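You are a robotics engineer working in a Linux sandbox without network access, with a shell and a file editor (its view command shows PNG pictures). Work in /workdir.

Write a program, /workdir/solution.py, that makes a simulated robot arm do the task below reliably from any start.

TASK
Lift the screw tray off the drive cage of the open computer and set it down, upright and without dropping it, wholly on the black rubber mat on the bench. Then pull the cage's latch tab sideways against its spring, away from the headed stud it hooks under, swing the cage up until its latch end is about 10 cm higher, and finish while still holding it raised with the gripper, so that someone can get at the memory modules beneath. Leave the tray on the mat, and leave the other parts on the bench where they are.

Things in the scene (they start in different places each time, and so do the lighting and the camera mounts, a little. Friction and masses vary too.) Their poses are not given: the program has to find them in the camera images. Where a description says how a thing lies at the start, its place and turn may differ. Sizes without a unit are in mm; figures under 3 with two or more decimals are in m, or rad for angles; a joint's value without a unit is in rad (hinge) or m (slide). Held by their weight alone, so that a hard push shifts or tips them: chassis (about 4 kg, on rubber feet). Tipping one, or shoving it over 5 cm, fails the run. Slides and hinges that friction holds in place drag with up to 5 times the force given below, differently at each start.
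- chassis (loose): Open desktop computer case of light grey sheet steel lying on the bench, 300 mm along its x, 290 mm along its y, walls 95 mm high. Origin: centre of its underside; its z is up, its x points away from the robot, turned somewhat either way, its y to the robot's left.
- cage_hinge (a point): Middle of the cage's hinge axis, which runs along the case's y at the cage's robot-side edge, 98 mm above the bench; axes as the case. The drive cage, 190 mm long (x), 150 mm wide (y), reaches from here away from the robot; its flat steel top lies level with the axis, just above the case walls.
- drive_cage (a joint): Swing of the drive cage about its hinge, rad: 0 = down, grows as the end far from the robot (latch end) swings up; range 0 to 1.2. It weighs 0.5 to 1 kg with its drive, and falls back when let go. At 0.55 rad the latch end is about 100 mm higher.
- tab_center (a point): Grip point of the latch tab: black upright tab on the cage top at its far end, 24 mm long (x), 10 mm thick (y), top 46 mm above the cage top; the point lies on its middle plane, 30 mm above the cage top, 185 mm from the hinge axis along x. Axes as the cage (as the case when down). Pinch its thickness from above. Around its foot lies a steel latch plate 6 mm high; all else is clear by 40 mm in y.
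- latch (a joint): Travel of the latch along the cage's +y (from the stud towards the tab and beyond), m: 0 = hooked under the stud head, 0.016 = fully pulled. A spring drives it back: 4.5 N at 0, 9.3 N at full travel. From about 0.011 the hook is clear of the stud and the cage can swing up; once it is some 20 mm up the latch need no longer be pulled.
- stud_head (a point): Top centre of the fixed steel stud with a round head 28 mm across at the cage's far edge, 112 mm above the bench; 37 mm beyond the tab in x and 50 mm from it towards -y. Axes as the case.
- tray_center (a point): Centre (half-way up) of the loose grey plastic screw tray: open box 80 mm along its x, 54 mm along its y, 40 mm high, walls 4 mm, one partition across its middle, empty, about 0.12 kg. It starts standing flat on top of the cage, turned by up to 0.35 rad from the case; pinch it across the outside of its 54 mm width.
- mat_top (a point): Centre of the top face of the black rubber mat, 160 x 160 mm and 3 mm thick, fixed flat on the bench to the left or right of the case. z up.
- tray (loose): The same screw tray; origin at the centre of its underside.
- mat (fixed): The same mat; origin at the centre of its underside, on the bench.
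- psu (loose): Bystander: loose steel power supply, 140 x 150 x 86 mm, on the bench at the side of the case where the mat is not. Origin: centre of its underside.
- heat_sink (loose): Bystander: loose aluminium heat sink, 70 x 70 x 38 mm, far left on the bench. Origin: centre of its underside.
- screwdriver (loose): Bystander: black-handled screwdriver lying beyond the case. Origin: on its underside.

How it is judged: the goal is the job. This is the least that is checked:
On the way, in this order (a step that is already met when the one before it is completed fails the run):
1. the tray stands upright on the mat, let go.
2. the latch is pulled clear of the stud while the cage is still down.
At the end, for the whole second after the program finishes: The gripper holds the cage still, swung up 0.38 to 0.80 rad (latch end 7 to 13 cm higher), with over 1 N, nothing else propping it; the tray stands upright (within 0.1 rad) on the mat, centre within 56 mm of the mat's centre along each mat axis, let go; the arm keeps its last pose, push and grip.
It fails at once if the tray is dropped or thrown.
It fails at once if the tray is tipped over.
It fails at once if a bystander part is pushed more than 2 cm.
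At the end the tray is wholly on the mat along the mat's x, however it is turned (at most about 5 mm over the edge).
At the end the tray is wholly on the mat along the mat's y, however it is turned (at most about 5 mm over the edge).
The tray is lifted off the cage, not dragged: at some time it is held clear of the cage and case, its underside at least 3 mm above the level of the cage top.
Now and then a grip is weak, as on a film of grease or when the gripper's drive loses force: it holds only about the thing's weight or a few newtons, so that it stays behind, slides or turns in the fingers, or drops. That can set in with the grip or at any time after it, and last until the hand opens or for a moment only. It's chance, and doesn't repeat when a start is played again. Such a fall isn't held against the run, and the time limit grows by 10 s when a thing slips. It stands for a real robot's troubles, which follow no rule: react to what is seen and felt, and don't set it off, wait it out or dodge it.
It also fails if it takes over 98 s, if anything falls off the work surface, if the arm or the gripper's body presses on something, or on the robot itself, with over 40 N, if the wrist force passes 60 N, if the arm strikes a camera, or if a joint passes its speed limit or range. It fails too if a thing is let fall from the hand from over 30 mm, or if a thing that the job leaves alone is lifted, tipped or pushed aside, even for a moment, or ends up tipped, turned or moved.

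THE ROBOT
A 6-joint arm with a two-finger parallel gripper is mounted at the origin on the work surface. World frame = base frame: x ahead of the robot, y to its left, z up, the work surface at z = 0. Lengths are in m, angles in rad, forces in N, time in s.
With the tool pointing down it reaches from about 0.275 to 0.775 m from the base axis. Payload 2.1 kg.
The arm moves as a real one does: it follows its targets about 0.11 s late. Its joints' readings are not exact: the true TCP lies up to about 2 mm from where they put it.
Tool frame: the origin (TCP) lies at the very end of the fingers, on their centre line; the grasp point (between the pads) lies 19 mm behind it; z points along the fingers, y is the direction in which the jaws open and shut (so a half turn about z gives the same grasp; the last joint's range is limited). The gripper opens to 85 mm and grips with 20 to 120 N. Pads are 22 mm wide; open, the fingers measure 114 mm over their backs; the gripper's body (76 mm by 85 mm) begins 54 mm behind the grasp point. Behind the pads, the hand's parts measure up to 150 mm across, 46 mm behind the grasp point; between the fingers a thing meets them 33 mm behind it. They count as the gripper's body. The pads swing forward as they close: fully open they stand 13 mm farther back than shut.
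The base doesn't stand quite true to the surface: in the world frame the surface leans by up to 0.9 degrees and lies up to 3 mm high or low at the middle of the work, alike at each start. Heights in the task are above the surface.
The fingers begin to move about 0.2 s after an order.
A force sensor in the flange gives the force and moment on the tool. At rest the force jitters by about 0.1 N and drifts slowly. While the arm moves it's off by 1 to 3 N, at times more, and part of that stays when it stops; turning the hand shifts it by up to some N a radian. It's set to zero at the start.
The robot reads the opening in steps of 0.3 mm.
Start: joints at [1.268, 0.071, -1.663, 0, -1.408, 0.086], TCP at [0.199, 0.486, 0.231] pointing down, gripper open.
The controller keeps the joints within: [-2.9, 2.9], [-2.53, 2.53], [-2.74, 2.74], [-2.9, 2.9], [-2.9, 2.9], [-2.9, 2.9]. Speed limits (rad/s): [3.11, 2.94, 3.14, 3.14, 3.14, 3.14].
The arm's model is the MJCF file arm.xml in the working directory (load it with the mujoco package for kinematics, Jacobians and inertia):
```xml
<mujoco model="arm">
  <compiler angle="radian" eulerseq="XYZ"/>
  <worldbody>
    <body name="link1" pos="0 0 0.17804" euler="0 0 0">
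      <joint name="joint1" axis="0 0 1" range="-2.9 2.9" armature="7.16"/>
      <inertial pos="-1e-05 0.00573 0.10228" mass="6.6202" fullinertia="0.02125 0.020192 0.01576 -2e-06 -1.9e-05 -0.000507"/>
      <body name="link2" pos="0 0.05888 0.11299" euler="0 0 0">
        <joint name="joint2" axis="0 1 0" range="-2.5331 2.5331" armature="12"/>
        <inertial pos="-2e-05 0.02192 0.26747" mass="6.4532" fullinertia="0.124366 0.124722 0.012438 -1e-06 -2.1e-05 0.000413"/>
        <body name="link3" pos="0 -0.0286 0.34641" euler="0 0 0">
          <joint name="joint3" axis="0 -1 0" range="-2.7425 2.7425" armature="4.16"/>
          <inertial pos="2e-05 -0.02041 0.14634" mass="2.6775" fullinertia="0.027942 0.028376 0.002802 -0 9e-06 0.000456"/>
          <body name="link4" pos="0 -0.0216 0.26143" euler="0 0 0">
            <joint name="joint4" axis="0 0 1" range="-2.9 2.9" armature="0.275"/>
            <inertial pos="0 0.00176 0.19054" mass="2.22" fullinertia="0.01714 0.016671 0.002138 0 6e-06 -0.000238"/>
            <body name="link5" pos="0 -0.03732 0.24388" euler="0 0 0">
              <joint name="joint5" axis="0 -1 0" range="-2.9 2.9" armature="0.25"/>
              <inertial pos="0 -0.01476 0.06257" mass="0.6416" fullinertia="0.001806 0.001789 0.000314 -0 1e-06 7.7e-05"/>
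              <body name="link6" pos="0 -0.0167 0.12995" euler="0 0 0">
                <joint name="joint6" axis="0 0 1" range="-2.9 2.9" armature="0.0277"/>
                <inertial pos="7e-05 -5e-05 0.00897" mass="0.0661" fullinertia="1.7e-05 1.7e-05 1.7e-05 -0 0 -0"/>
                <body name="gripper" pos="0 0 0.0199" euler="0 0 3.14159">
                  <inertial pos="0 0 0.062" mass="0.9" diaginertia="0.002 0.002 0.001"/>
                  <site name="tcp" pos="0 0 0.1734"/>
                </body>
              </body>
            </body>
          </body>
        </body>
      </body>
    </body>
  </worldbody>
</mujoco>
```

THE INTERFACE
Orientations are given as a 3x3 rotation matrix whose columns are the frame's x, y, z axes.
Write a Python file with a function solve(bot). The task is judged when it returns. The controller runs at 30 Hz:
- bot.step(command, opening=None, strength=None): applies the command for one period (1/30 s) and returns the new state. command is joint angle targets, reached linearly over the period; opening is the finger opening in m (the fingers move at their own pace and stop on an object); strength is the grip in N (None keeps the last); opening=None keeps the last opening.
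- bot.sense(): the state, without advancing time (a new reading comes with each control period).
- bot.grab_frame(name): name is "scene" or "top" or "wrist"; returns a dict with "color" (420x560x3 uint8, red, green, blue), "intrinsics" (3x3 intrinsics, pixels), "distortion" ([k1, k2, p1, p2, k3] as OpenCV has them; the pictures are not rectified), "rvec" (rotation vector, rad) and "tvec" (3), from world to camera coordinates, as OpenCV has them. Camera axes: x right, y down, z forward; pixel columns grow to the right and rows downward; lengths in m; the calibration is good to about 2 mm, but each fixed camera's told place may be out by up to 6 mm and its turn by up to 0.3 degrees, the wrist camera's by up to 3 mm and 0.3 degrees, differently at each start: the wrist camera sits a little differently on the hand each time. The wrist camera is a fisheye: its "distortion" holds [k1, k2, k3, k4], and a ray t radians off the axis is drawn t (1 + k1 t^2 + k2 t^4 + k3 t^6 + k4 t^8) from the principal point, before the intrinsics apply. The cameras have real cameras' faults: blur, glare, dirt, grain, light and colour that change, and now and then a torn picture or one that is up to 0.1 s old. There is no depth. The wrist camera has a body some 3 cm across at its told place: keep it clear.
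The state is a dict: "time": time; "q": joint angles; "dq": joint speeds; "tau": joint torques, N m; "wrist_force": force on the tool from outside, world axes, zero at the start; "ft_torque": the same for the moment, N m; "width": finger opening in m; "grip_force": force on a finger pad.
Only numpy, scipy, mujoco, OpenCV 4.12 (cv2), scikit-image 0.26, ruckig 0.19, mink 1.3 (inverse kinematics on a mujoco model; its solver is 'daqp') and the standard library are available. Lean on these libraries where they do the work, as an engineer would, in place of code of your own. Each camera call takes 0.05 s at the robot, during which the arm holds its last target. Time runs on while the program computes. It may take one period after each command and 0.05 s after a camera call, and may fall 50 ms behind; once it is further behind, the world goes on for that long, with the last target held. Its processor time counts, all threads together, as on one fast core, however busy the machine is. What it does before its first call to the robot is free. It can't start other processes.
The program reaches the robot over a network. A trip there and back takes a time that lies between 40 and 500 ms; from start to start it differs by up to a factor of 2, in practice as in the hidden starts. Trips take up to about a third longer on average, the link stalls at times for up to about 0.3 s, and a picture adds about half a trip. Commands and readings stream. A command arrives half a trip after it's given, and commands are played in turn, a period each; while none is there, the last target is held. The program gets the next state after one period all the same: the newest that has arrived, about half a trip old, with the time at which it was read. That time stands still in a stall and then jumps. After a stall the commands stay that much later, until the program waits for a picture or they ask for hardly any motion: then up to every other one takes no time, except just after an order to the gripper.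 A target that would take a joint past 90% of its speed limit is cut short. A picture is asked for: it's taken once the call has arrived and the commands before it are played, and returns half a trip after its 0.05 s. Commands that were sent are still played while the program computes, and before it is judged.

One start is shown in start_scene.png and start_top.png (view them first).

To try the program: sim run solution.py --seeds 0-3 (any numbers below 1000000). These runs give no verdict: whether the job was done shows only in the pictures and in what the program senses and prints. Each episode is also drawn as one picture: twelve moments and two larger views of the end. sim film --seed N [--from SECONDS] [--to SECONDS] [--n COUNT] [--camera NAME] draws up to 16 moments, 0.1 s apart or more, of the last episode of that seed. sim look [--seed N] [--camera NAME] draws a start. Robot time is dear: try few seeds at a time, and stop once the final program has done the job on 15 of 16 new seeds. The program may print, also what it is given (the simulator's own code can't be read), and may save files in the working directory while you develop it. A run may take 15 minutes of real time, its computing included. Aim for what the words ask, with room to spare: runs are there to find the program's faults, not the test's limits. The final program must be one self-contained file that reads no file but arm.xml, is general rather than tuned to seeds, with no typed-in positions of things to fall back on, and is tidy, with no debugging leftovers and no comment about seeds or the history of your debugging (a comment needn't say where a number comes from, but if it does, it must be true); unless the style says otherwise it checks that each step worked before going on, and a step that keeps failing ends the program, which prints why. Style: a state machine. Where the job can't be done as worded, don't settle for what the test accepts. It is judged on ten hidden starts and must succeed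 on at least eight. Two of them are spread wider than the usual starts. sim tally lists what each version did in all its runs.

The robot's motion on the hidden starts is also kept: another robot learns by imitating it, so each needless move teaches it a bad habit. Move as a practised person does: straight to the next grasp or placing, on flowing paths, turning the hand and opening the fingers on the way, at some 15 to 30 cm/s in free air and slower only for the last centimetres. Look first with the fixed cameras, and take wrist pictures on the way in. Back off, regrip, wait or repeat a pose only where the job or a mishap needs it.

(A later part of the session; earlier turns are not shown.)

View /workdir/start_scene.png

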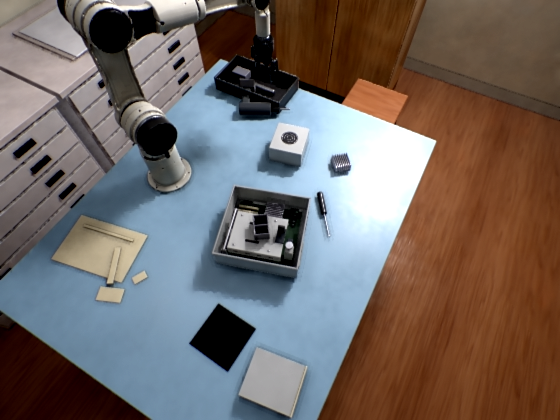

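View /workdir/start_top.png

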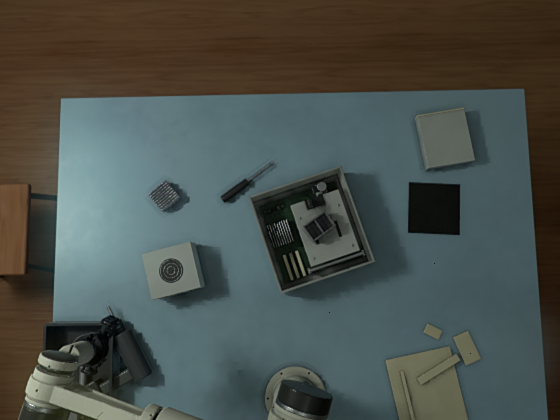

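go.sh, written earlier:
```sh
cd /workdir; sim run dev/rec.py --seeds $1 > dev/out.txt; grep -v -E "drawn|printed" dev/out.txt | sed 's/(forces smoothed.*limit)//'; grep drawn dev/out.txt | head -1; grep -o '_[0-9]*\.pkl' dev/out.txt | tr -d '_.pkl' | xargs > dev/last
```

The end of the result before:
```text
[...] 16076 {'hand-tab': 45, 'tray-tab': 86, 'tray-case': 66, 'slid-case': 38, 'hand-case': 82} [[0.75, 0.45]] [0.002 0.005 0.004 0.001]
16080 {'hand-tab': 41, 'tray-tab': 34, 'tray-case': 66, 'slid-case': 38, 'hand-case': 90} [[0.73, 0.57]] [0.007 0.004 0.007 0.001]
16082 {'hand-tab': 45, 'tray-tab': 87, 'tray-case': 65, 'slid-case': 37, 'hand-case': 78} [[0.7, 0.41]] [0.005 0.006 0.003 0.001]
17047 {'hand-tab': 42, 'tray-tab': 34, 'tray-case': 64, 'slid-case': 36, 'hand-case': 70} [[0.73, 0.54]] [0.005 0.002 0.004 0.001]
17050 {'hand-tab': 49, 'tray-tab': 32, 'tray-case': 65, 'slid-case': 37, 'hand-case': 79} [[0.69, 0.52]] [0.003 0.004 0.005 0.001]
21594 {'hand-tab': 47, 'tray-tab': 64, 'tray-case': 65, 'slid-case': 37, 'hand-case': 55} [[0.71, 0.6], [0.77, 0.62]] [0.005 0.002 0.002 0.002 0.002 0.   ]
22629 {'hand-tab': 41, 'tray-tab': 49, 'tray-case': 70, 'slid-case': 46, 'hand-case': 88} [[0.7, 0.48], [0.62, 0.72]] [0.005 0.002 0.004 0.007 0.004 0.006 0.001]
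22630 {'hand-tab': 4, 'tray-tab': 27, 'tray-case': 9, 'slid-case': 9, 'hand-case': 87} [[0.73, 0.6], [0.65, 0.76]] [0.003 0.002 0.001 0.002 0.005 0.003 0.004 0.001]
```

```bash
cd /workdir; cat solution.py | sed -n '1,175p'; awk 'length>120{print FILENAME": "FNR": "length}' solution.py
```

```bash
cd /workdir; cat > dev/inj3.py <<'E'
# fakes a weak reading as the lift starts; later makes the held tray unseen
_ct=Job.carry_tray
def ct(s):
    if not hasattr(s,'once'):
        s.once=1;b=s.arm.bot;st=b.step;n=[0]
        def step(q,**kw):
            r=dict(st(q,**kw));n[0]+=1
            if r['width']>0.06: b.step=st
            if n[0]>9: r['grip_force']=min(5.,r['grip_force'])
            return r
        b.step=step
    return _ct(s)
Job.carry_tray=ct
_sh=sight_held_tray
def sight_held_tray(v,b):
    u=_sh(v,b);print('held',b,None if u is None else v.hand.p-u);return u if b<0 else None
E
python dev/mk.py dev/inj3.py; sh dev/go.sh 16; python dev/sm.py $(cat dev/last)
```

```text
"""Move the screw tray from the drive cage to the mat, unlatch the cage and hold it swung up.

A state machine (class Job). Things are found by fitting edge models to pictures: first a
fixed camera's, then one wrist picture on the way in to each grasp or placing.
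"""
from collections import Counter, deque
from dataclasses import dataclass
from enum import Enum, auto

import cv2
import mink
import mujoco
import numpy as np
import ruckig
from scipy.interpolate import BSpline
from scipy.ndimage import gaussian_filter1d, maximum_filter1d
from scipy.spatial.transform import Rotation

# ---------------------------------------------------------------- geometry (m, rad)
# The "hinge frame" has its origin in the middle of the cage's hinge axis and the case's axes.
CAGE_HEIGHT = 0.098
CASE_CENTRE = np.array([0.117, 0.040, 0.0])
CASE_HALF = np.array([0.150, 0.145])
TAB_X, TAB_Y, TAB_THICKNESS = 0.185, 0.020, 0.010
TRAY_LENGTH, TRAY_WIDTH, TRAY_HEIGHT, TRAY_WALL = 0.080, 0.054, 0.040, 0.004
TRAY_HALF = np.array([TRAY_LENGTH, TRAY_WIDTH]) / 2
PARTITION_HEIGHT = 0.036
MAT_HALF, MAT_HEIGHT = 0.080, 0.003
CAGE_MIDDLE = np.array([0.090, 0.0, 0.0])
ON_STUD_ANGLE = 0.055  # a cage that has fallen back may rest with its hook on top of the stud
REACH = (0.275, 0.775)
HAND_FOOTPRINT = np.array([(x, y, 0) for x, half in ((0.02, 0.073), (0.04, 0.043)) for x in (-x, x) for y in (-half, half)])
UP = np.array([0.0, 0.0, 1.0])

# ---------------------------------------------------------------- how the job is done (m, rad, N, s)
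PERIOD = 1 / 30
TRAVEL_SPEED, APPROACH_SPEED = 0.28, 0.15
CORNER_ACCELERATION = 1.2
TRAY_HOVER, TRAY_GRIP_HEIGHT = 0.080, 0.006  # TCP above the tray's underside
TRAY_OPENING, TRAY_STRENGTH = 0.074, 20  # light, so that the tray gives way if pressed on the mat
MAX_HANG = 0.036  # any farther below the TCP, the tray's underside means it has left the pads
CARRY_CLEARANCE = 0.060  # tray's underside above the cage top, enough to pass over the tab
MAT_HOVER = 0.042  # tray's underside above the mat
TAB_HOVER, TAB_GRIP_HEIGHT = 0.072, 0.012  # TCP above the cage top
TAB_OPENING, TAB_STRENGTH = 0.034, 50
TAB_BIAS = 0.001  # the jaws close a little to the side on which the latch gives way
LATCH_PULL = 0.0152  # of the hand's target; the arm yields 1 to 2 mm to the spring
RAISED_ANGLE = 0.56
TOUCH_FORCE, BUMP_FORCE, CAUGHT_FORCE = 2.5, 12, 16
ATTEMPTS = 4
FLAT_SPREAD = [0.01, 0.01, 0.001, 0.002, 0.002, 0.05]  # prior of a fit that may slide and turn on a level surface


@dataclass
class Pose:
    p: np.ndarray
    R: np.ndarray

    @staticmethod
    def of(p=(0, 0, 0), yaw=0.0, pitch=0.0, roll=0.0):
        return Pose(np.array(p, float), Rotation.from_euler("ZYX", [yaw, pitch, roll]).as_matrix())

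    def __call__(self, points):
        return np.asarray(points) @ self.R.T + self.p

    def __matmul__(self, other):
        return Pose(self(other.p), self.R @ other.R)

    def inverse(self):
        return Pose(-self.R.T @ self.p, self.R.T)

    def shifted(self, offset):
        return Pose(self.p + offset, self.R)

    def nudged(self, d):
        """Moved by d[:3] and turned by the rotation vector d[3:6], both in its own axes."""
        return self @ Pose(d[:3], cv2.Rodrigues(d[3:6])[0])

    @property
    def yaw(self):
        return np.arctan2(self.R[1, 0], self.R[0, 0])


FINGERS_DOWN = Pose.of(roll=np.pi)


def swung(hinge, angle):
    """The cage's frame when swung up by angle."""
    return hinge @ Pose.of(pitch=-angle)


def gap_to_case(hinge, points):
    """Horizontal distance from the case's walls; 0 inside them."""
    local = (hinge.inverse()(points) - CASE_CENTRE)[..., :2]
    return np.linalg.norm(np.maximum(np.abs(local) - CASE_HALF, 0), axis=-1)


def wrap(angle, period):
    return (angle + period / 2) % period - period / 2


# ---------------------------------------------------------------- edge models
# A model is an array of edge samples, a row each: point (3), direction (3) and polarity
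# (+1: brighter on the left of the direction, seen from above; -1: darker; 0: either).
def line(a, b, polarity, step=0.004):
    a, b = np.array(a, float), np.array(b, float)
    length = np.linalg.norm(b - a)
    n = max(2, round(length / step))
    points = a + (np.arange(n)[:, None] + 0.5) / n * (b - a)
    return np.column_stack([points, np.tile((b - a) / length, (n, 1)), np.full(n, polarity)])


def outline(corners, z, polarity, step=0.004):
    return np.vstack([line((*a, z), (*b, z), polarity, step) for a, b in zip(corners, corners[1:])])


def rectangle(centre, half, z, polarity, step=0.004):
    """Polarity +1 is brighter inside."""
    signs = np.array([(-1, -1), (1, -1), (1, 1), (-1, 1), (-1, -1)])
    return outline(np.array(centre[:2]) + signs * half, z, polarity, step)


def circle(centre, radius, polarity, n=28):
    a = np.linspace(0, 2 * np.pi, n, endpoint=False)
    c, s, zero = np.cos(a), np.sin(a), np.zeros(n)
    return np.column_stack([centre + radius * np.column_stack([c, s, zero]), -s, c, zero, zero + polarity])


def placed(model, pose):
    return np.column_stack([pose(model[:, :3]), model[:, 3:6] @ pose.R.T, model[:, 6]])


CAGE_EDGES = np.vstack([
    outline([(0.012, -0.075), (0.200, -0.075), (0.200, -0.030)], 0, 1),
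    outline([(0.200, 0.036), (0.200, 0.075), (0.012, 0.075)], 0, 1),
    outline([(0.198, 0.032), (0.170, 0.032), (0.170, -0.026), (0.198, -0.026)], 0.005, -1, 0.003),  # latch plate
    rectangle((0.089, 0.035), (0.025, 0.005), 0, -1, 0.006),                                       # vent slots
    rectangle((0.089, -0.035), (0.025, 0.005), 0, -1, 0.006)])
CASE_EDGES = np.vstack([
    circle((TAB_X + 0.037, TAB_Y - 0.050, 0.014), 0.014, 1),                                       # stud head
    rectangle(CASE_CENTRE, CASE_HALF - 0.005, -0.003, -1, 0.008)])
HELD_CAGE_EDGES = np.vstack([  # what shows beside the fingers with the latch pulled
    outline([(0.165, -0.075), (0.200, -0.075)], 0, 0, 0.002),
    outline([(0.200, 0.075), (0.172, 0.075)], 0, 0, 0.002),
    outline([(0.200, -0.060), (0.200, -0.030)], -0.003, 0, 0.003),
    outline([(0.200, 0.050), (0.200, 0.068)], -0.003, 0, 0.003),
    outline([(0.170, 0.000), (0.170, -0.0115), (0.197, -0.0115)], 0.005, -1, 0.002)])
COMPUTER_EDGES = np.vstack([CAGE_EDGES, CASE_EDGES])
TRAY_EDGES = np.vstack([
    rectangle((0, 0), TRAY_HALF, TRAY_HEIGHT, 0, 0.003),
    rectangle((0, 0), TRAY_HALF - TRAY_WALL, TRAY_HEIGHT, -1, 0.003),
    outline([(TRAY_WALL / 2, -0.022), (TRAY_WALL / 2, 0.022)], PARTITION_HEIGHT, 1, 0.003),
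    outline([(-TRAY_WALL / 2, -0.022), (-TRAY_WALL / 2, 0.022)], PARTITION_HEIGHT, -1, 0.003)])
MAT_EDGES = rectangle((0, 0), np.full(2, MAT_HALF - 0.0006), 0, -1)  # the bright bench bleeds into its black


def held_tray_edges(backdrop):
    """The held tray as the wrist camera sees it, before a darker (+1) or brighter (-1) backdrop."""
    x, y, z, wall = TRAY_LENGTH / 2, TRAY_WIDTH / 2 - 0.0003, TRAY_HEIGHT, TRAY_WALL  # its edges are rounded
    silhouette = [(0.015, -y, z), (x, -y, z), (x, -y, 0), (x, y, 0), (x, y, z), (0.015, y, z)]
    return np.vstack([line(a, b, backdrop, 0.003) for a, b in zip(silhouette, silhouette[1:])]
                     + [outline([(at, -0.017), (at, 0.017)], height, -1, 0.003)
                        for at, height in ((x - wall, z), (-wall / 2, PARTITION_HEIGHT))])


def pad_setback(width):
    """How far the pads' ends stand behind the TCP at this opening."""
    return 0.013 * (width / 0.085) ** 2.6


def pad_edges(width):
    """The pads' ends in the tool frame, dark against whatever lies beyond them."""
    y, z = width / 2, -pad_setback(width)
    return np.vstack([outline([(0.011, y + 0.006), (0.011, y), (-0.009, y)], z, -1, 0.001),
                      outline([(-0.009, -y), (0.011, -y), (0.011, -y - 0.006)], z, -1, 0.001)])
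solution.py: 32: 124
solution.py: 243: 121
solution.py: 797: 121
solution.py: 915: 123
```

```text
seed 16: ran (11.04 s, 0.5 s of it while the program computed)
  peaks : {'wrist_N': 5.49, 'joint_speed': 0.24}
    6.4 s, CARRY_TRAY: the grip went weak on lifting; going to PUT_TRAY_BACK.
    held -1 [0.00102734 0.00183373 0.0098355 ]
    7.2 s, PUT_TRAY_BACK: the grip gave way on the way down; going to PUT_TRAY_BACK.
    held -1 [0.00121883 0.0017265  0.01005015]
    7.9 s, PUT_TRAY_BACK: the grip gave way on the way down; going to PUT_TRAY_BACK.
    held -1 [0.00111883 0.00171153 0.01000048]
    8.6 s, PUT_TRAY_BACK: the grip gave way on the way down; going to PUT_TRAY_BACK.
    held -1 [0.00122223 0.00170577 0.01002021]
    Gave up in PUT_TRAY_BACK: the grip gave way on the way down (failure 4 of this step).
    /workdir/data/r18811_24990.pkl
1 run
seed 16 drawn, picture: /workdir/pics/film_34_16.png
== 24990 []
 GRIP_TRAY        4.3-  5.9 min [-0.9 -1.1 -0.5] max [1.3 0.5 9. ] end [ 0.4 -0.6  3.2] zmin 106.6
 CARRY_TRAY       5.9-  6.4 min [-0.1 -0.7 -1.7] max [ 0.5 -0.2  5.2] end [ 0.1 -0.5 -1.6] zmin 106.6
 PUT_TRAY_BACK    6.4-  9.5 min [-0.8 -1.5 -3.2] max [ 0.   1.  -1.5] end [-0.3 -0.3 -1.7] zmin 142.5
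```

```bash
cd /workdir; wc -l solution.py; sed -n '175,620p' solution.py
```

```bash
cd /workdir; sed -n '620,1000p' solution.py
```

```text
920 solution.py
                      outline([(-0.009, -y), (0.011, -y), (0.011, -y - 0.006)], z, -1, 0.001)])


class View:
    """A picture and its calibration. For the wrist camera, also the hand's pose and opening."""

    def __init__(self, frame, hand=None, width=None):
        self.K, self.distortion = frame["intrinsics"], np.asarray(frame["distortion"], float)
        self.camera = Pose(np.ravel(frame["tvec"]), cv2.Rodrigues(np.asarray(frame["rvec"], float))[0]).inverse()
        self.hand, self.width = hand, width
        grey = cv2.cvtColor(frame["color"], cv2.COLOR_RGB2GRAY).astype(np.float32)
        self.grey = cv2.GaussianBlur(grey, (0, 0), 0.7)
        self.level = cv2.GaussianBlur(grey, (0, 0), 5) + 25

    def project(self, points):
        local = self.camera.inverse()(points).reshape(-1, 1, 3)
        if self.hand is None:
            pixels = cv2.projectPoints(local, np.zeros(3), np.zeros(3), self.K, self.distortion)[0]
        else:
            rays = local[..., :2] / np.maximum(local[..., 2:], 1e-6)
            pixels = cv2.fisheye.distortPoints(rays, self.K, self.distortion)
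        return pixels.reshape(np.shape(points)[:-1] + (2,))

    def visible(self, pixels, masked=True):
        """Which pixels lie in the picture and, if masked, are not covered by the gripper."""
        u, v = pixels[..., 0], pixels[..., 1]
        rows, columns = self.grey.shape
        inside = (u > 3) & (u < columns - 4) & (v > 3) & (v < rows - 4)
        if self.hand is None or not masked:
            return inside
        y, z = self.width / 2, -pad_setback(self.width)
        middle, pad, back, knuckle, palm = self.project(self.hand(
            [(0.011, 0, z), (0.011, y, z), (0.011, y + 0.024, z), (0.011, y, z - 0.027), (0, 0, -0.058)]))
        aside = np.abs(u - middle[0])
        between = (aside < abs(pad[0] - middle[0]) - 5) & (v < palm[1] - 4)
        outside = (aside > abs(back[0] - middle[0])) & (v < knuckle[1])
        return inside & (between | outside | (v < pad[1] - 4))

    @staticmethod
    def sample(image, pixels):
        return cv2.remap(image, pixels.astype(np.float32), None, cv2.INTER_LINEAR, borderMode=cv2.BORDER_REPLICATE)

    def search(self, model, centre, radius, yaws, cell, allowed=None):
        """Best level pose of a flat model within radius of centre, and its score (at most 1).

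        The picture is rectified to the model's plane and its gradient directions are
        correlated with the model's at every turn."""
        k = int(np.linalg.norm(model[:, :2], axis=1).max() / cell) + 2
        n = int(radius / cell)
        ticks = np.arange(-n - k, n + k + 1) * cell
        x, y = np.meshgrid(ticks, ticks, indexing="ij")
        pixels = self.project(np.dstack([x, y, np.full_like(x, np.median(model[:, 2]))]) + centre)
        flat = self.sample(self.grey, pixels)
        gx, gy = cv2.Sobel(flat, -1, 0, 1) / 8, cv2.Sobel(flat, -1, 1, 0) / 8
        size = np.hypot(gx, gy) + 1e-6
        strength = self.visible(pixels) * size / (size + 0.025 * self.sample(self.level, pixels))
        c, s = gx / size, gy / size
        channels = 2 if model[:, 6].all() else 4  # edges of either polarity are compared by the doubled angle
        field = (np.dstack([c, s, c * c - s * s, 2 * c * s][:channels]) * strength[..., None]).astype(np.float32)
        places = np.dstack([x, y, 0 * x])[k:-k, k:-k] + centre
        penalty = 0 if allowed is None else ~allowed(places)
        best = (None, -np.inf)
        for yaw in yaws:
            turned = placed(model, Pose.of(yaw=yaw))
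            c, s, sign = -turned[:, 4], turned[:, 3], turned[:, 6]
            kernel = np.zeros((2 * k + 1, 2 * k + 1, 4), np.float32)
            cells = tuple(np.rint(turned[:, :2] / cell).astype(int).T + k)
            either = sign == 0
            np.add.at(kernel, cells, np.column_stack([c * sign, s * sign, (c * c - s * s) * either, 2 * c * s * either]))
            scores = cv2.matchTemplate(field, kernel[..., :channels], cv2.TM_CCORR) / len(model) - penalty
            at = np.unravel_index(scores.argmax(), scores.shape)
            if scores[at] > best[1]:
                best = (Pose.of(places[at], yaw), float(scores[at]))
        return best

    def project_edges(self, edges):
        """The samples' pixels and the directions to their left."""
        pixels = self.project(edges[:, :3])
        along = self.project(edges[:, :3] + 1e-4 * edges[:, 3:6]) - pixels
        return pixels, along[:, ::-1] * [1, -1] / (np.linalg.norm(along, axis=1)[:, None] + 1e-12)

    def best_shift(self, edges, shifts):
        """Which of the shifts in space lays edges of known polarity best on the picture's, and its score."""
        _, across = self.project_edges(edges)
        pixels = self.project(edges[:, :3] + shifts[:, None])
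        slope = self.sample(self.grey, pixels + across) - self.sample(self.grey, pixels - across)
        slope *= edges[:, 6] / self.sample(self.level, pixels)
        scores = (slope / (np.abs(slope) + 0.15)).mean(axis=1)
        return shifts[scores.argmax()], scores.max()

    def match(self, edges, reach, masked):
        """For each edge sample: the picture's edge across it, the direction across,
        whether one was found, and whether the sample is in sight."""
        pixels, across = self.project_edges(edges)
        offsets = np.arange(-reach - 1, reach + 1.01, 0.5)
        profile = self.sample(self.grey, pixels[:, None] + offsets[:, None] * across[:, None])
        slope = (profile[:, 2:] - profile[:, :-2]) / self.sample(self.level, pixels[:, None])
        slope = np.where(edges[:, 6:] == 0, np.abs(slope), slope * edges[:, 6:])
        before, middle, after = slope[:, :-2], slope[:, 1:-1], slope[:, 2:]
        offsets = offsets[2:-2]
        merit = middle * ((middle >= before) & (middle > after)) * (1 - 0.5 * (offsets / reach) ** 2)
        at = np.arange(len(edges)), merit.argmax(axis=1)
        fine = 0.25 * (before[at] - after[at]) / np.minimum(before[at] - 2 * middle[at] + after[at], -1e-9)
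        shift = offsets[at[1]] + np.clip(fine, -0.5, 0.5)
        seen = self.visible(pixels, masked)
        return pixels + shift[:, None] * across, across, seen & (merit[at] > 0.02), seen

    def fit(self, edges_at, spread, reaches=(5, 3, 2), masked=True):
        """Parameters d (prior: 0 +- spread) that lay edges_at(d) on the picture's edges,
        and the share of the visible edge samples that then lie on one."""
        spread = np.array(spread, float)
        d = np.zeros(len(spread))
        for reach in reaches:
            targets, across, found, _ = self.match(edges_at(d), reach, masked)
            if found.sum() < 12:
                return d, 0.0
            targets, across = targets[found], across[found]
            miss = lambda e: ((self.project(edges_at(e)[found, :3]) - targets) * across).sum(axis=1)
            base = miss(d)
            slopes = np.column_stack([(miss(d + 0.01 * step) - base) / 0.01 for step in np.diag(spread)])
            scaled = d / spread
            offset = base - slopes @ scaled
            for _ in range(8):  # reweighted least squares with Cauchy weights
                weighted = slopes.T / (1 + ((offset + slopes @ scaled) / (reach / 4)) ** 2)
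                scaled = np.linalg.solve(weighted @ slopes + np.eye(len(d)), -weighted @ offset)
            d = scaled * spread
        edges = edges_at(d)
        targets, _, found, seen = self.match(edges, 2, masked)
        close = np.linalg.norm(targets - self.project(edges[:, :3]), axis=1) < 1
        return d, (found & close).sum() / max(seen.sum(), 30)

    def refine(self, model, pose, spread, reaches=(5, 3, 2), masked=True):
        d, support = self.fit(lambda d: placed(model, pose.nudged(d)), spread, reaches, masked)
        return pose.nudged(d), support


# ---------------------------------------------------------------- finding things
def find_case(view):
    """Hinge frame anywhere in the arm's reach, from a fixed camera; None if unconvincing."""
    to_hinge = Pose.of(-CASE_CENTRE)
    middle = np.array([np.mean(REACH), 0, CAGE_HEIGHT])
    case, score = view.search(placed(COMPUTER_EDGES, to_hinge), middle, 0.28, np.arange(-1.2, 1.21, 0.06), 0.005)
    hinge, support = view.refine(COMPUTER_EDGES, case @ to_hinge, FLAT_SPREAD, (3, 2))
    return hinge if score > 0.45 and support > 0.6 else None


def find_mat(view, hinge):
    """Centre of the mat's top anywhere in reach beside the case; None if unconvincing."""
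    def allowed(p):
        return (gap_to_case(hinge, p) > 0.05) & (np.linalg.norm(p, axis=-1) < REACH[1] + 0.05)

    middle = np.array([np.mean(REACH), 0, MAT_HEIGHT])
    mat, score = view.search(MAT_EDGES, middle, 0.6, np.arange(0, np.pi / 2, 0.1), 0.007, allowed)
    mat, support = view.refine(MAT_EDGES, mat, FLAT_SPREAD, (3, 2))
    return mat if score > 0.66 and support > 0.7 else None


def find_tray(view, near, radius, least=0.4, yaws=np.arange(0, np.pi, 0.1), allowed=None):
    """The tray standing upright at the height of near; None if the match scores under least."""
    tray, score = view.search(TRAY_EDGES, near, radius, yaws, 0.002, allowed)
    return view.refine(TRAY_EDGES, tray, FLAT_SPREAD, (2, 2))[0] if score > least else None


def sight_cage(view, hinge, radius, has_moved=False):
    """Hinge frame and the resting cage's swing from a close wrist picture; None if unconvincing."""
    def edges_at(start, angle):
        def edges(d):
            pose = start.nudged(d)
            return np.vstack([placed(CASE_EDGES, pose), placed(CAGE_EDGES, swung(pose, angle + d[6]))])
        return edges

    to_hinge = Pose.of(-CASE_CENTRE)
    level = Pose.of(hinge.p, hinge.yaw)
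    case, _ = view.search(placed(COMPUTER_EDGES, to_hinge), level(CASE_CENTRE), radius,
                          hinge.yaw + np.arange(-0.06, 0.061, 0.02), 0.003)
    start = case @ to_hinge
    fits = []
    for angle, freedom in [(0.0, 1e-4)] + [(ON_STUD_ANGLE, 0.002)] * has_moved:
        d, support = view.fit(edges_at(start, angle), [0.005, 0.005, 0.003, 0.003, 0.003, 0.02, freedom])
        fits.append((support, start.nudged(d), angle + d[6]))
    support, hinge, angle = max(fits, key=lambda fit: fit[0])
    return (hinge, angle) if support > 0.5 else None


def sight_pads(view):
    """Where the pads seem to be less where they are (tool axes): the wrist camera's mounting error."""
    d, support = view.fit(lambda d: placed(pad_edges(view.width), view.hand @ Pose.of(d)),
                          [0.002, 0.002, 0.001], (6, 3, 2), masked=False)
    return d if support > 0.7 and np.abs(d).max() < 0.006 else None


def sight_mat(view, mat):
    """The mat from a close wrist picture, height included; None if unconvincing."""
    mat, _ = view.search(MAT_EDGES, mat.p, 0.03, mat.yaw + np.array([-0.03, 0, 0.03]), 0.003)
    mat, support = view.refine(MAT_EDGES, mat, [0.005, 0.005, 0.005, 0.003, 0.003, 0.03])
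    return mat if support > 0.55 else None


def sight_held_tray(view, backdrop):
    """Point under the held tray's middle, level with its lowest corner; None if unconvincing.

    The tray may have slid down or turned between the fingers."""
    model, square = held_tray_edges(backdrop), view.hand @ FINGERS_DOWN
    shifts = np.mgrid[-5:3.1:1, -3:3.1:1, -33:4:1.5].reshape(3, -1).T / 1000 @ square.R.T
    matches = []
    for pitch in (0, -0.12, 0.12, -0.24, 0.24):
        tray = square @ Pose.of(0.02 * UP, pitch=pitch) @ Pose.of(-(0.02 + TRAY_GRIP_HEIGHT) * UP)
        shift, score = view.best_shift(placed(model, tray), shifts)
        matches.append((score - 0.3 * abs(pitch), tray.shifted(shift)))
    score, tray = max(matches, key=lambda match: match[0])
    tray, support = view.refine(model, tray, [0.003, 0.002, 0.003, 0.003, 0.02, 0.01], (2, 2), masked=False)
    if support < 0.7:
        return None
    return tray.p - abs(tray.R[2, 0]) * TRAY_LENGTH / 2 * UP


def sight_swing(view, hinge, expected):
    """The held cage's swing, which is less than expected if the tab has slid; None if unconvincing."""
    fits = []
    for angle in expected - np.arange(0, 0.19, 0.03):
        d, support = view.fit(lambda d: placed(HELD_CAGE_EDGES, swung(hinge, angle + d[2]) @ Pose.of([*d[:2], 0])),
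                              [0.0005, 0.0007, 0.02], (3, 2), masked=False)
        fits.append((support, angle + d[2]))
    support, angle = max(fits)
    return angle if support > 0.5 else None


# ---------------------------------------------------------------- moving
class GiveUp(Exception):
    """The job cannot go on; the message says why."""


class Arm:
    """Streams tool paths and gripper orders to the robot."""

    def __init__(self, bot):
        self.bot = bot
        model = mujoco.MjModel.from_xml_path("arm.xml")
        self.planned, self.measured = mink.Configuration(model), mink.Configuration(model)
        self.task = mink.FrameTask("tcp", "site", position_cost=1.0, orientation_cost=0.5)
        self.limits = [mink.ConfigurationLimit(model, min_distance_from_limits=0.03)]
        self.state = bot.sense()
        self.forces = deque([self.state["wrist_force"]], maxlen=4)
        self.planned.update(self.state["q"])
        self.target = self.tcp(self.planned)
        self.order = {}
        self.strength = 0.0
        self.camera_error = np.zeros(3)  # of the wrist camera's told place, tool axes

    @staticmethod
    def tcp(configuration):
        frame = configuration.get_transform_frame_to_world("tcp", "site")
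        return Pose(frame.translation(), frame.rotation().as_matrix())

    @property
    def pose(self):
        self.measured.update(self.state["q"])
        return self.tcp(self.measured)

    @property
    def force(self):
        return np.mean(self.forces, axis=0)

    @property
    def width(self):
        return self.state["width"]

    def grip(self, opening, strength=None):
        """Order the fingers along with the next command."""
        self.order = {"opening": opening, "strength": strength}

    def step(self, pose=None):
        if pose is not None:
            self.task.set_target(mink.SE3.from_rotation_and_translation(mink.SO3.from_matrix(pose.R), pose.p))
            for _ in range(2):
                velocity = mink.solve_ik(self.planned, [self.task], PERIOD, "daqp", 1e-5, limits=self.limits)
                self.planned.integrate_inplace(velocity, PERIOD)
            if np.linalg.norm(self.tcp(self.planned).p - pose.p) > 0.004:
                raise GiveUp("the path leaves the arm's reach")
            self.target = pose
        self.state = self.bot.step(self.planned.q.copy(), **self.order)
        self.order = {}
        self.forces.append(self.state["wrist_force"])

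    def wait(self, seconds, until=lambda: False):
        """Hold still; True as soon as the condition is met."""
        for _ in range(round(seconds / PERIOD)):
            if until():
                return True
            self.step()
        return until()

    def settle(self, enough=lambda: False):
        """Hold until the readings, which arrive late, show the arm at its target and at rest, or enough()."""
        self.wait(1.5, lambda: np.linalg.norm(self.pose.p - self.target.p) < 0.004
                  and (enough() or np.abs(self.state["dq"]).max() < 0.01))

    def follow(self, pose_at, length, speed, acceleration, abort=None, during=None):
        """Run through pose_at(0..1), jerk-limited. If abort() fires, brake on the path and return False."""
        otg, wish, now = ruckig.Ruckig(1, PERIOD), ruckig.InputParameter(1), ruckig.OutputParameter(1)
        length = max(length, 1e-4)
        wish.current_position, wish.target_position = [0.0], [length]
        wish.max_velocity, wish.max_acceleration, wish.max_jerk = [speed], [acceleration], [6 * acceleration]
        aborted, result = False, ruckig.Result.Working
        while result == ruckig.Result.Working:
            result = otg.update(wish, now)
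            now.pass_to_input(wish)
            pose = pose_at(np.clip(now.new_position[0] / length, 0, 1))
            if during:
                during(pose)
            self.step(pose)
            if not aborted and abort and abort():
                aborted = True
                wish.control_interface = ruckig.ControlInterface.Velocity
                wish.max_acceleration, wish.max_jerk = [2.0], [30.0]
        return not aborted

    def move(self, goal, via=(), speed=TRAVEL_SPEED, acceleration=0.7, abort=None, during=None):
        """Flow to goal along the spline that has the via points as its control polygon, turning on the way."""
        polygon = np.array([self.target.p, *via, goal.p])
        degree = min(3, len(polygon) - 1)
        knots = np.r_[[0] * degree, np.linspace(0, 1, len(polygon) - degree + 1), [1] * degree]
        spline, t = BSpline(knots, polygon, degree), np.linspace(0, 1, 400)
        steps = np.linalg.norm(np.diff(spline(t), axis=0), axis=1)
        # Bends count as longer than they are, so that they are taken more slowly.
        first, second = spline(t[1:], 1), spline(t[1:], 2)
        curvature = np.linalg.norm(np.cross(first, second), axis=1) / (np.linalg.norm(first, axis=1) ** 3 + 1e-9)
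        stretch = np.clip(speed * np.sqrt(curvature / CORNER_ACCELERATION), 1, 2)
        run = np.r_[0, np.cumsum(steps * gaussian_filter1d(maximum_filter1d(stretch, 25), 20))]
        # Euler angles, so that the hand never turns through "backwards", where the last joint's range ends.
        start, end = (Rotation.from_matrix((pose @ FINGERS_DOWN).R).as_euler("ZYX") for pose in (self.target, goal))
        turn = end - start

        def pose_at(u):
            return Pose.of(spline(np.interp(u * run[-1], run, t)), *(start + turn * u * u * (3 - 2 * u))) @ FINGERS_DOWN

        length = max(run[-1], 0.22 * np.linalg.norm(turn))
        return self.follow(pose_at, length, speed, acceleration, abort, during)

    def holds(self, width):
        return abs(self.width - width) < 0.005

    def has_lost(self, width):
        return self.width < width - 0.005

    @property
    def firm(self):
        return self.state["grip_force"] > 0.7 * self.strength

    def close_on(self, width, strength):
        """Close the fingers; True if they come to bear firmly on something of this width."""
        self.strength = strength
        self.grip(0.0, strength)
        self.wait(2.0, lambda: self.firm or self.width < width + 0.002)
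        return self.wait(0.5, lambda: self.firm) and self.holds(width)

    def open_to(self, opening):
        self.grip(opening)
        self.step()
        if not self.wait(2.0, lambda: self.width > opening - 0.014):
            raise GiveUp("the fingers do not open")

    def look(self, camera):
        if camera != "wrist":
            return View(self.bot.grab_frame(camera))
        self.wait(0.2)  # the arm trails its target and a picture may be old
        frame = self.bot.grab_frame(camera)
        self.state = self.bot.sense()
        self.wait(0.5, lambda: np.abs(self.state["dq"]).max() < 0.04)  # in case the readings have stalled
        view = View(frame, self.pose, self.width)
        view.camera = view.camera.shifted(-view.hand.R @ self.camera_error)
        return view

    def bump_guard(self, limit):
        """A condition that fires when the wrist force has changed by more than limit from now."""
        start = self.force
        return lambda: np.linalg.norm(self.force - start) > limit


def hand_down(p, yaw):
    return Pose.of(p, yaw) @ FINGERS_DOWN


def arch(start, end, top):
    """Via points that rise from start to the height top, cross over and come down on end."""
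    rise, fall = np.r_[start[:2], max(top, start[2])], np.r_[end[:2], max(top, end[2])]
    return [(start + rise) / 2, rise, rise + 0.2 * (fall - rise), fall - 0.3 * (fall - rise), fall]


# ---------------------------------------------------------------- the job
class State(Enum):
    SURVEY = auto()
    REACH_TRAY = auto()
    SIGHT_TRAY = auto()
    GRIP_TRAY = auto()
    CARRY_TRAY = auto()
    SET_TRAY_DOWN = auto()
    REACH_TAB = auto()
    SIGHT_TAB = auto()
    GRIP_TAB = auto()
    PULL_LATCH = auto()
    SWING_CAGE = auto()
    CHECK_CAGE = auto()
    DONE = auto()
    # after a mishap
    PUT_TRAY_BACK = auto()
    SEEK_TRAY = auto()
    LOWER_CAGE = auto()
    LEAVE_TAB = auto()


class Job:
    """One method per state; each checks its own outcome and returns the next state."""

    def __init__(self, bot):
        self.arm = Arm(bot)
        self.state = State.SURVEY
        self.failures = Counter()
        self.hinge = self.mat = self.tray = None  # poses as last seen
        self.tray_last_at = None  # where the tray was last seen or felt
        self.tray_on_mat = False
        self.cage_has_moved = False
        self.rest_angle = 0.0  # the cage's swing before it is gripped
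        self.swing = 0.0  # the hand's swing about the hinge
        self.slide = 0.0  # by how much the cage's swing has fallen behind the hand's
        self.pull = LATCH_PULL
        self.free_force = None  # the force reading just before the tab is gripped

    def run(self):
        try:
            while self.state is not State.DONE:
                self.state = getattr(self, self.state.name.lower())()
            print(f"Done: the tray is on the mat and the cage is held up at {self.swing - self.slide:.2f} rad.")
        except GiveUp as reason:
            print(f"Gave up in {self.state.name}: {reason}.")

    def failed(self, why, then):
        self.failures[self.state] += 1
        if self.failures[self.state] >= ATTEMPTS:
            raise GiveUp(f"{why} (failure {ATTEMPTS} of this step)")
        print(f"{self.arm.state['time']:.1f} s, {self.state.name}: {why}; going to {then.name}.")
        return then

    def survey(self):
        view = self.arm.look(("top", "scene")[self.failures[State.SURVEY] % 2])
        self.hinge = find_case(view)
```

```text
        self.hinge = find_case(view)
        if self.hinge is None:
            return self.failed("the case is not seen", State.SURVEY)
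        self.mat = find_mat(view, self.hinge) or self.mat
        self.tray = find_tray(view, self.hinge(CAGE_MIDDLE), 0.07) or self.tray
        if self.mat is None or self.tray is None:
            return self.failed("the mat or the tray is not seen", State.SURVEY)
        return State.REACH_TRAY

    # ---- the tray
    @property
    def safe_height(self):
        """TCP height at which the empty hand clears the computer."""
        return self.hinge.p[2] + TAB_HOVER

    def passes_case(self, a, b):
        return gap_to_case(self.hinge, np.linspace(a, b, 20)).min() < 0.08

    def over_tray(self, height, near_yaw):
        return hand_down(self.tray.p + height * UP, near_yaw + wrap(self.tray.yaw - near_yaw, np.pi))

    def reach_tray(self):
        # Of the two ways round, take the one that needs least turning now and later and suits the last joint.
        bearing = np.arctan2(self.tray.p[1], self.tray.p[0])
        yaw = np.clip((self.arm.target.yaw + self.hinge.yaw) / 2, bearing - 0.9, bearing + 0.9)
        here, hover = self.arm.target.p, self.over_tray(TRAY_HOVER, yaw)
        if self.tray.p[2] < CAGE_HEIGHT / 2 and gap_to_case(self.hinge, hover(HAND_FOOTPRINT)).min() < 0.003:
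            raise GiveUp("the tray has fallen too close to the case for the hand to reach it")
        low = min(here[2], hover.p[2]) < self.safe_height - 0.005
        via = arch(here, hover.p, self.safe_height) if low and self.passes_case(here, hover.p) else ()
        self.arm.grip(TRAY_OPENING)
        self.arm.move(hover, via)
        return State.SIGHT_TRAY

    def sight_tray(self):
        view = self.arm.look("wrist")
        near = self.tray_last_at = self.tray.p.copy()
        seen = sight_cage(view, self.hinge, 0.025) if near[2] > CAGE_HEIGHT / 2 else None
        if seen:
            # What the fixed camera had wrong about the case, it had wrong about the mat too.
            self.mat = self.mat.shifted(seen[0](CAGE_MIDDLE) - self.hinge(CAGE_MIDDLE))
            near = seen[0](self.hinge.inverse()(near) * [1, 1, 0])
            self.hinge = seen[0]
        tray = find_tray(view, near, 0.03, 0.45)
        if tray is None:
            return self.failed("the tray is not seen under the hand", State.SEEK_TRAY)
        self.tray = Pose.of([*tray.p[:2], near[2] if seen else tray.p[2]], tray.yaw)
        return State.GRIP_TRAY

    def grip_tray(self):
        arm = self.arm
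        grasp = self.over_tray(TRAY_GRIP_HEIGHT, arm.target.yaw)
        via = [grasp.p + rise * UP for rise in (0.06, 0.04) if grasp.p[2] + rise < arm.target.p[2]]
        room = np.linalg.norm(self.hinge([TAB_X - 0.012, TAB_Y, 0]) - self.tray.p)  # for the finger next to the tab
        arm.grip(np.clip(2 * (room - 0.020), TRAY_WIDTH + 0.010, TRAY_OPENING))
        if not arm.move(grasp, via, APPROACH_SPEED, 0.5, arm.bump_guard(BUMP_FORCE)):
            return self.failed("the hand bumped on the way down", State.SEEK_TRAY)
        if arm.close_on(TRAY_WIDTH, TRAY_STRENGTH):
            return State.CARRY_TRAY
        gripped = arm.holds(TRAY_WIDTH)
        arm.open_to(TRAY_OPENING)
        if gripped:
            return self.failed("the grip is weak", State.GRIP_TRAY)
        return self.failed("the fingers missed the tray", State.SEEK_TRAY)

    def spot_on_mat(self):
        """The mat's centre, or a little off it where the case would crowd the hand."""
        away = (self.mat.p - self.hinge(CASE_CENTRE)) * [1, 1, 0]
        crowding = np.clip(0.115 - gap_to_case(self.hinge, self.mat.p), 0, 0.012)
        return self.mat.p + crowding * away / np.linalg.norm(away)

    def carry_tray(self):
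        arm = self.arm
        here = arm.target.p
        hover = hand_down(self.spot_on_mat() + (TRAY_GRIP_HEIGHT + MAT_HOVER) * UP, self.hinge.yaw)
        floor = self.hinge.p[2] if self.passes_case(here, hover.p) else self.mat.p[2]

        def slipping():
            if not arm.holds(TRAY_WIDTH):
                return True
            self.tray_last_at = arm.pose.p
            return not arm.firm and np.linalg.norm((arm.target.p - here)[:2]) < 0.01

        if arm.move(hover, arch(here, hover.p, floor + CARRY_CLEARANCE + TRAY_GRIP_HEIGHT), abort=slipping):
            return State.SET_TRAY_DOWN
        if arm.holds(TRAY_WIDTH) and np.linalg.norm((arm.target.p - here)[:2]) < 0.05:
            return self.failed("the grip went weak on lifting", State.PUT_TRAY_BACK)
        return self.failed("the tray slipped out of the fingers", State.SEEK_TRAY)

    def lower_tray(self, underside, spot):
        """Stand the held tray on spot and let go; False, still gripping, if the grip gives way meanwhile.

        underside is where the tray's was seen, or None. If it was not seen, or has slid, the surface is felt for."""
        arm = self.arm
        start, was_firm = arm.force, arm.firm
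        slips = lambda: not arm.holds(TRAY_WIDTH) or was_firm and not arm.firm
        touches = lambda: arm.force[2] - start[2] > TOUCH_FORCE
        hang = MAX_HANG if underside is None else arm.pose.p[2] - underside[2]
        as_gripped = hang < TRAY_GRIP_HEIGHT + 0.003
        if as_gripped:
            hang = TRAY_GRIP_HEIGHT
        down = Pose(np.r_[spot[:2], min(spot[2] + hang + 0.0007, arm.target.p[2])], arm.target.R)
        via = [(down.p + np.r_[down.p[:2], arm.target.p[2]]) / 2]
        if not arm.move(down, via, APPROACH_SPEED, 0.3, slips):
            return False
        arm.settle(touches)
        lowest = Pose(spot + (TRAY_GRIP_HEIGHT - 0.003 * (underside is None)) * UP, arm.target.R)
        if not as_gripped and not touches():
            arm.move(lowest, speed=0.003, abort=lambda: touches() or not arm.holds(TRAY_WIDTH))
        if not arm.holds(TRAY_WIDTH):
            return False
        arm.open_to(TRAY_OPENING)
        return True

    def lowering_failed(self):
        if self.arm.holds(TRAY_WIDTH):
            return self.failed("the grip gave way on the way down", self.state)
        return self.failed("the tray slipped out of the fingers", State.SEEK_TRAY)

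    def set_tray_down(self):
        arm = self.arm
        view = arm.look("wrist")
        mat = sight_mat(view, self.mat)
        if mat is None and not self.failures[State.SET_TRAY_DOWN]:
            return self.failed("the mat is not seen clearly", State.SET_TRAY_DOWN)
        self.mat = mat or self.mat
        self.tray = Pose.of(self.spot_on_mat(), arm.target.yaw)
        self.tray_last_at = self.tray.p
        if arm.holds(TRAY_WIDTH) and self.lower_tray(mat and sight_held_tray(view, 1), self.tray.p):
            return State.REACH_TAB
        return self.lowering_failed()

    def put_tray_back(self):
        view = self.arm.look("wrist")
        if self.arm.holds(TRAY_WIDTH) and self.lower_tray(sight_held_tray(view, -1), self.tray.p):
            return State.GRIP_TRAY
        return self.lowering_failed()

    def wholly_on_mat(self, tray):
        rim = (self.mat.inverse() @ tray)(TRAY_EDGES[:, :3])
        return np.abs(rim[:, :2]).max() < MAT_HALF - 0.002

    def seek_tray(self):
        """Look for the tray, upright, on the cage and on the bench about where it was last."""
        arm = self.arm
        here = arm.target.p
        floor = self.hinge.p[2] if gap_to_case(self.hinge, here) < 0.04 else self.mat.p[2]
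        vantage = np.r_[here[:2], max(here[2], floor + TRAY_HOVER)]
        via = ()
        if self.failures[State.SEEK_TRAY]:
            vantage = np.r_[self.tray_last_at[:2], self.safe_height + 0.04 * self.failures[State.SEEK_TRAY]]
            via = [np.r_[here[:2], vantage[2]]]
        arm.move(Pose(vantage, arm.target.R), via)
        arm.grip(TRAY_OPENING)
        beside_case = lambda p: gap_to_case(self.hinge, p) > TRAY_WIDTH / 2 - 0.005
        for camera in ("wrist", "scene", "top"):
            view = arm.look(camera)
            tray = (find_tray(view, self.hinge(CAGE_MIDDLE), 0.08, 0.45)
                    or find_tray(view, np.r_[self.tray_last_at[:2], self.mat.p[2]], 0.18, 0.5, allowed=beside_case))
            if tray is not None:
                self.tray = tray
                return State.REACH_TAB if self.wholly_on_mat(tray) else State.REACH_TRAY
        return self.failed("the tray is not seen standing upright anywhere", State.SEEK_TRAY)

    # ---- the cage
    def on_tab(self, height, angle, pull=0.0):
        """Hand pose square to the swung cage, with the TCP this high above its top, on the tab's middle plane."""
        return swung(self.hinge, angle) @ Pose.of([TAB_X, TAB_Y + pull, height]) @ FINGERS_DOWN

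    def reach_tab(self):
        here, hover = self.arm.target.p, self.on_tab(TAB_HOVER, 0.0)
        rise, fall = np.r_[here[:2], max(here[2], hover.p[2])], hover.p + 0.025 * UP

        def narrow_fingers(pose):
            if pose.p[2] > self.mat.p[2] + TRAY_HOVER:
                self.arm.grip(TAB_OPENING)

        self.arm.move(hover, [here + 0.35 * (rise - here), rise, 0.35 * rise + 0.65 * fall, fall], during=narrow_fingers)
        return State.SIGHT_TAB

    def sees_tray_on_mat(self, view):
        """Whether the tray stands upright where it was left."""
        yaws = self.tray.yaw + np.array([-0.1, 0, 0.1])
        return find_tray(view, self.tray.p, 0.02, 0.35, yaws) is not None

    def sight_tab(self):
        arm = self.arm
        view = arm.look("wrist")
        self.tray_on_mat = (self.tray_on_mat or self.sees_tray_on_mat(view)
                            or any(self.sees_tray_on_mat(arm.look(camera)) for camera in ("top", "scene")))
        if not self.tray_on_mat:
            return self.failed("the tray is not seen standing on the mat", State.SEEK_TRAY)
        error = sight_pads(view)
        if error is not None:
            arm.camera_error += error
            view.camera = view.camera.shifted(-view.hand.R @ error)
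        elif not self.failures[State.SIGHT_TAB]:
            return self.failed("the pads are not seen clearly", State.SIGHT_TAB)
        seen = sight_cage(view, self.hinge, 0.012, self.cage_has_moved)
        if seen is None:
            return self.failed("the cage is not seen clearly", State.SIGHT_TAB)
        self.hinge, self.rest_angle = seen
        return State.GRIP_TAB

    def grip_tab(self):
        arm = self.arm
        self.swing, self.slide = self.rest_angle, 0.0
        grasp = self.on_tab(TAB_GRIP_HEIGHT, self.swing, TAB_BIAS)
        via = [p for p in (self.on_tab(height, self.swing, TAB_BIAS).p for height in (0.06, 0.04))
               if p[2] < arm.target.p[2]]
        if via:
            self.free_force = arm.force
        if not arm.move(grasp, via, APPROACH_SPEED, 0.5, arm.bump_guard(BUMP_FORCE)):
            return self.failed("the hand bumped on the way down", State.LEAVE_TAB)
        if arm.close_on(TAB_THICKNESS, TAB_STRENGTH):
            return State.PULL_LATCH
        gripped = arm.holds(TAB_THICKNESS)
        arm.open_to(TAB_OPENING)
        if gripped:
            return self.failed("the grip is weak", State.GRIP_TAB)
        return self.failed("the fingers missed the tab", State.LEAVE_TAB)

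    @property
    def has_tab(self):
        return self.arm.holds(TAB_THICKNESS) and self.arm.firm

    def load(self):
        """Force of the tab on the hand, in the cage's axes."""
        return (self.arm.force - self.free_force) @ swung(self.hinge, self.swing).R

    def pull_latch(self):
        arm = self.arm
        arm.move(self.on_tab(TAB_GRIP_HEIGHT, self.swing, self.pull), speed=0.05, acceleration=0.3)
        arm.settle()
        if not self.has_tab:
            return self.failed("the grip went weak on pulling", State.LOWER_CAGE)
        if -self.load()[1] < 4:
            return self.failed("the latch's spring is not felt", State.LOWER_CAGE)
        return State.SWING_CAGE

    def swing_to(self, angle, speed, abort):
        start = self.swing

        def pose_at(u):
            self.swing = start + u * (angle - start)
            return self.on_tab(TAB_GRIP_HEIGHT, self.swing, self.pull)

        return self.arm.follow(pose_at, TAB_X * abs(angle - start), speed, 0.15, abort)

    def swing_cage(self):
        arm = self.arm
        caught = lambda: -self.load()[2] > CAUGHT_FORCE or np.linalg.norm(self.load()) > 2 * CAUGHT_FORCE
        self.cage_has_moved = True
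        if self.swing_to(RAISED_ANGLE, 0.12, lambda: caught() or not self.has_tab):
            return State.CHECK_CAGE
        if arm.has_lost(TAB_THICKNESS):
            return self.failed("the tab slipped out of the fingers", State.LEAVE_TAB)
        if caught():
            if -self.load()[1] < 10:  # no more than the spring is felt: the latch has travel left
                self.pull += 0.002
            return self.failed("the cage is caught", State.LOWER_CAGE)
        return self.failed("the grip went weak on lifting", State.CHECK_CAGE)

    def check_cage(self):
        arm = self.arm
        angle = sight_swing(arm.look("wrist"), self.hinge, self.swing)
        self.slide = 0.0 if angle is None else self.swing - angle
        arm.step()
        if arm.has_lost(TAB_THICKNESS):
            return self.failed("the tab slipped out of the fingers", State.LEAVE_TAB)
        if not self.has_tab or self.slide > 0.03:
            return self.failed("the tab is not held securely", State.LOWER_CAGE)
        if angle is None and not self.failures[State.CHECK_CAGE]:  # after a second look, the grip is evidence enough
            return self.failed("the cage is not seen clearly", State.CHECK_CAGE)
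        return State.DONE if self.swing > RAISED_ANGLE - 0.01 else State.SWING_CAGE

    def lower_cage(self):
        """Set the cage down, ease the latch back and let go, for a fresh grip."""
        arm = self.arm
        self.swing_to(self.rest_angle + max(self.slide, 0), 0.06,
                      lambda: arm.has_lost(TAB_THICKNESS) or self.load()[2] > BUMP_FORCE)
        if not arm.has_lost(TAB_THICKNESS):
            arm.move(self.on_tab(TAB_GRIP_HEIGHT, self.swing, TAB_BIAS), speed=0.05, acceleration=0.3)
            arm.open_to(TAB_OPENING)
        return State.LEAVE_TAB

    def leave_tab(self):
        """Back to the viewing pose above the tab."""
        arm = self.arm
        here, hover = arm.target.p, self.on_tab(TAB_HOVER + 0.008, 0.0)

        def open_fingers(pose):
            if pose.p[2] > hover.p[2] - 0.015:
                arm.grip(TAB_OPENING)

        arm.move(hover, [np.r_[here[:2], hover.p[2]]] if here[2] < hover.p[2] else (), APPROACH_SPEED, during=open_fingers)
        return State.SIGHT_TAB


def solve(bot):
    Job(bot).run()
```

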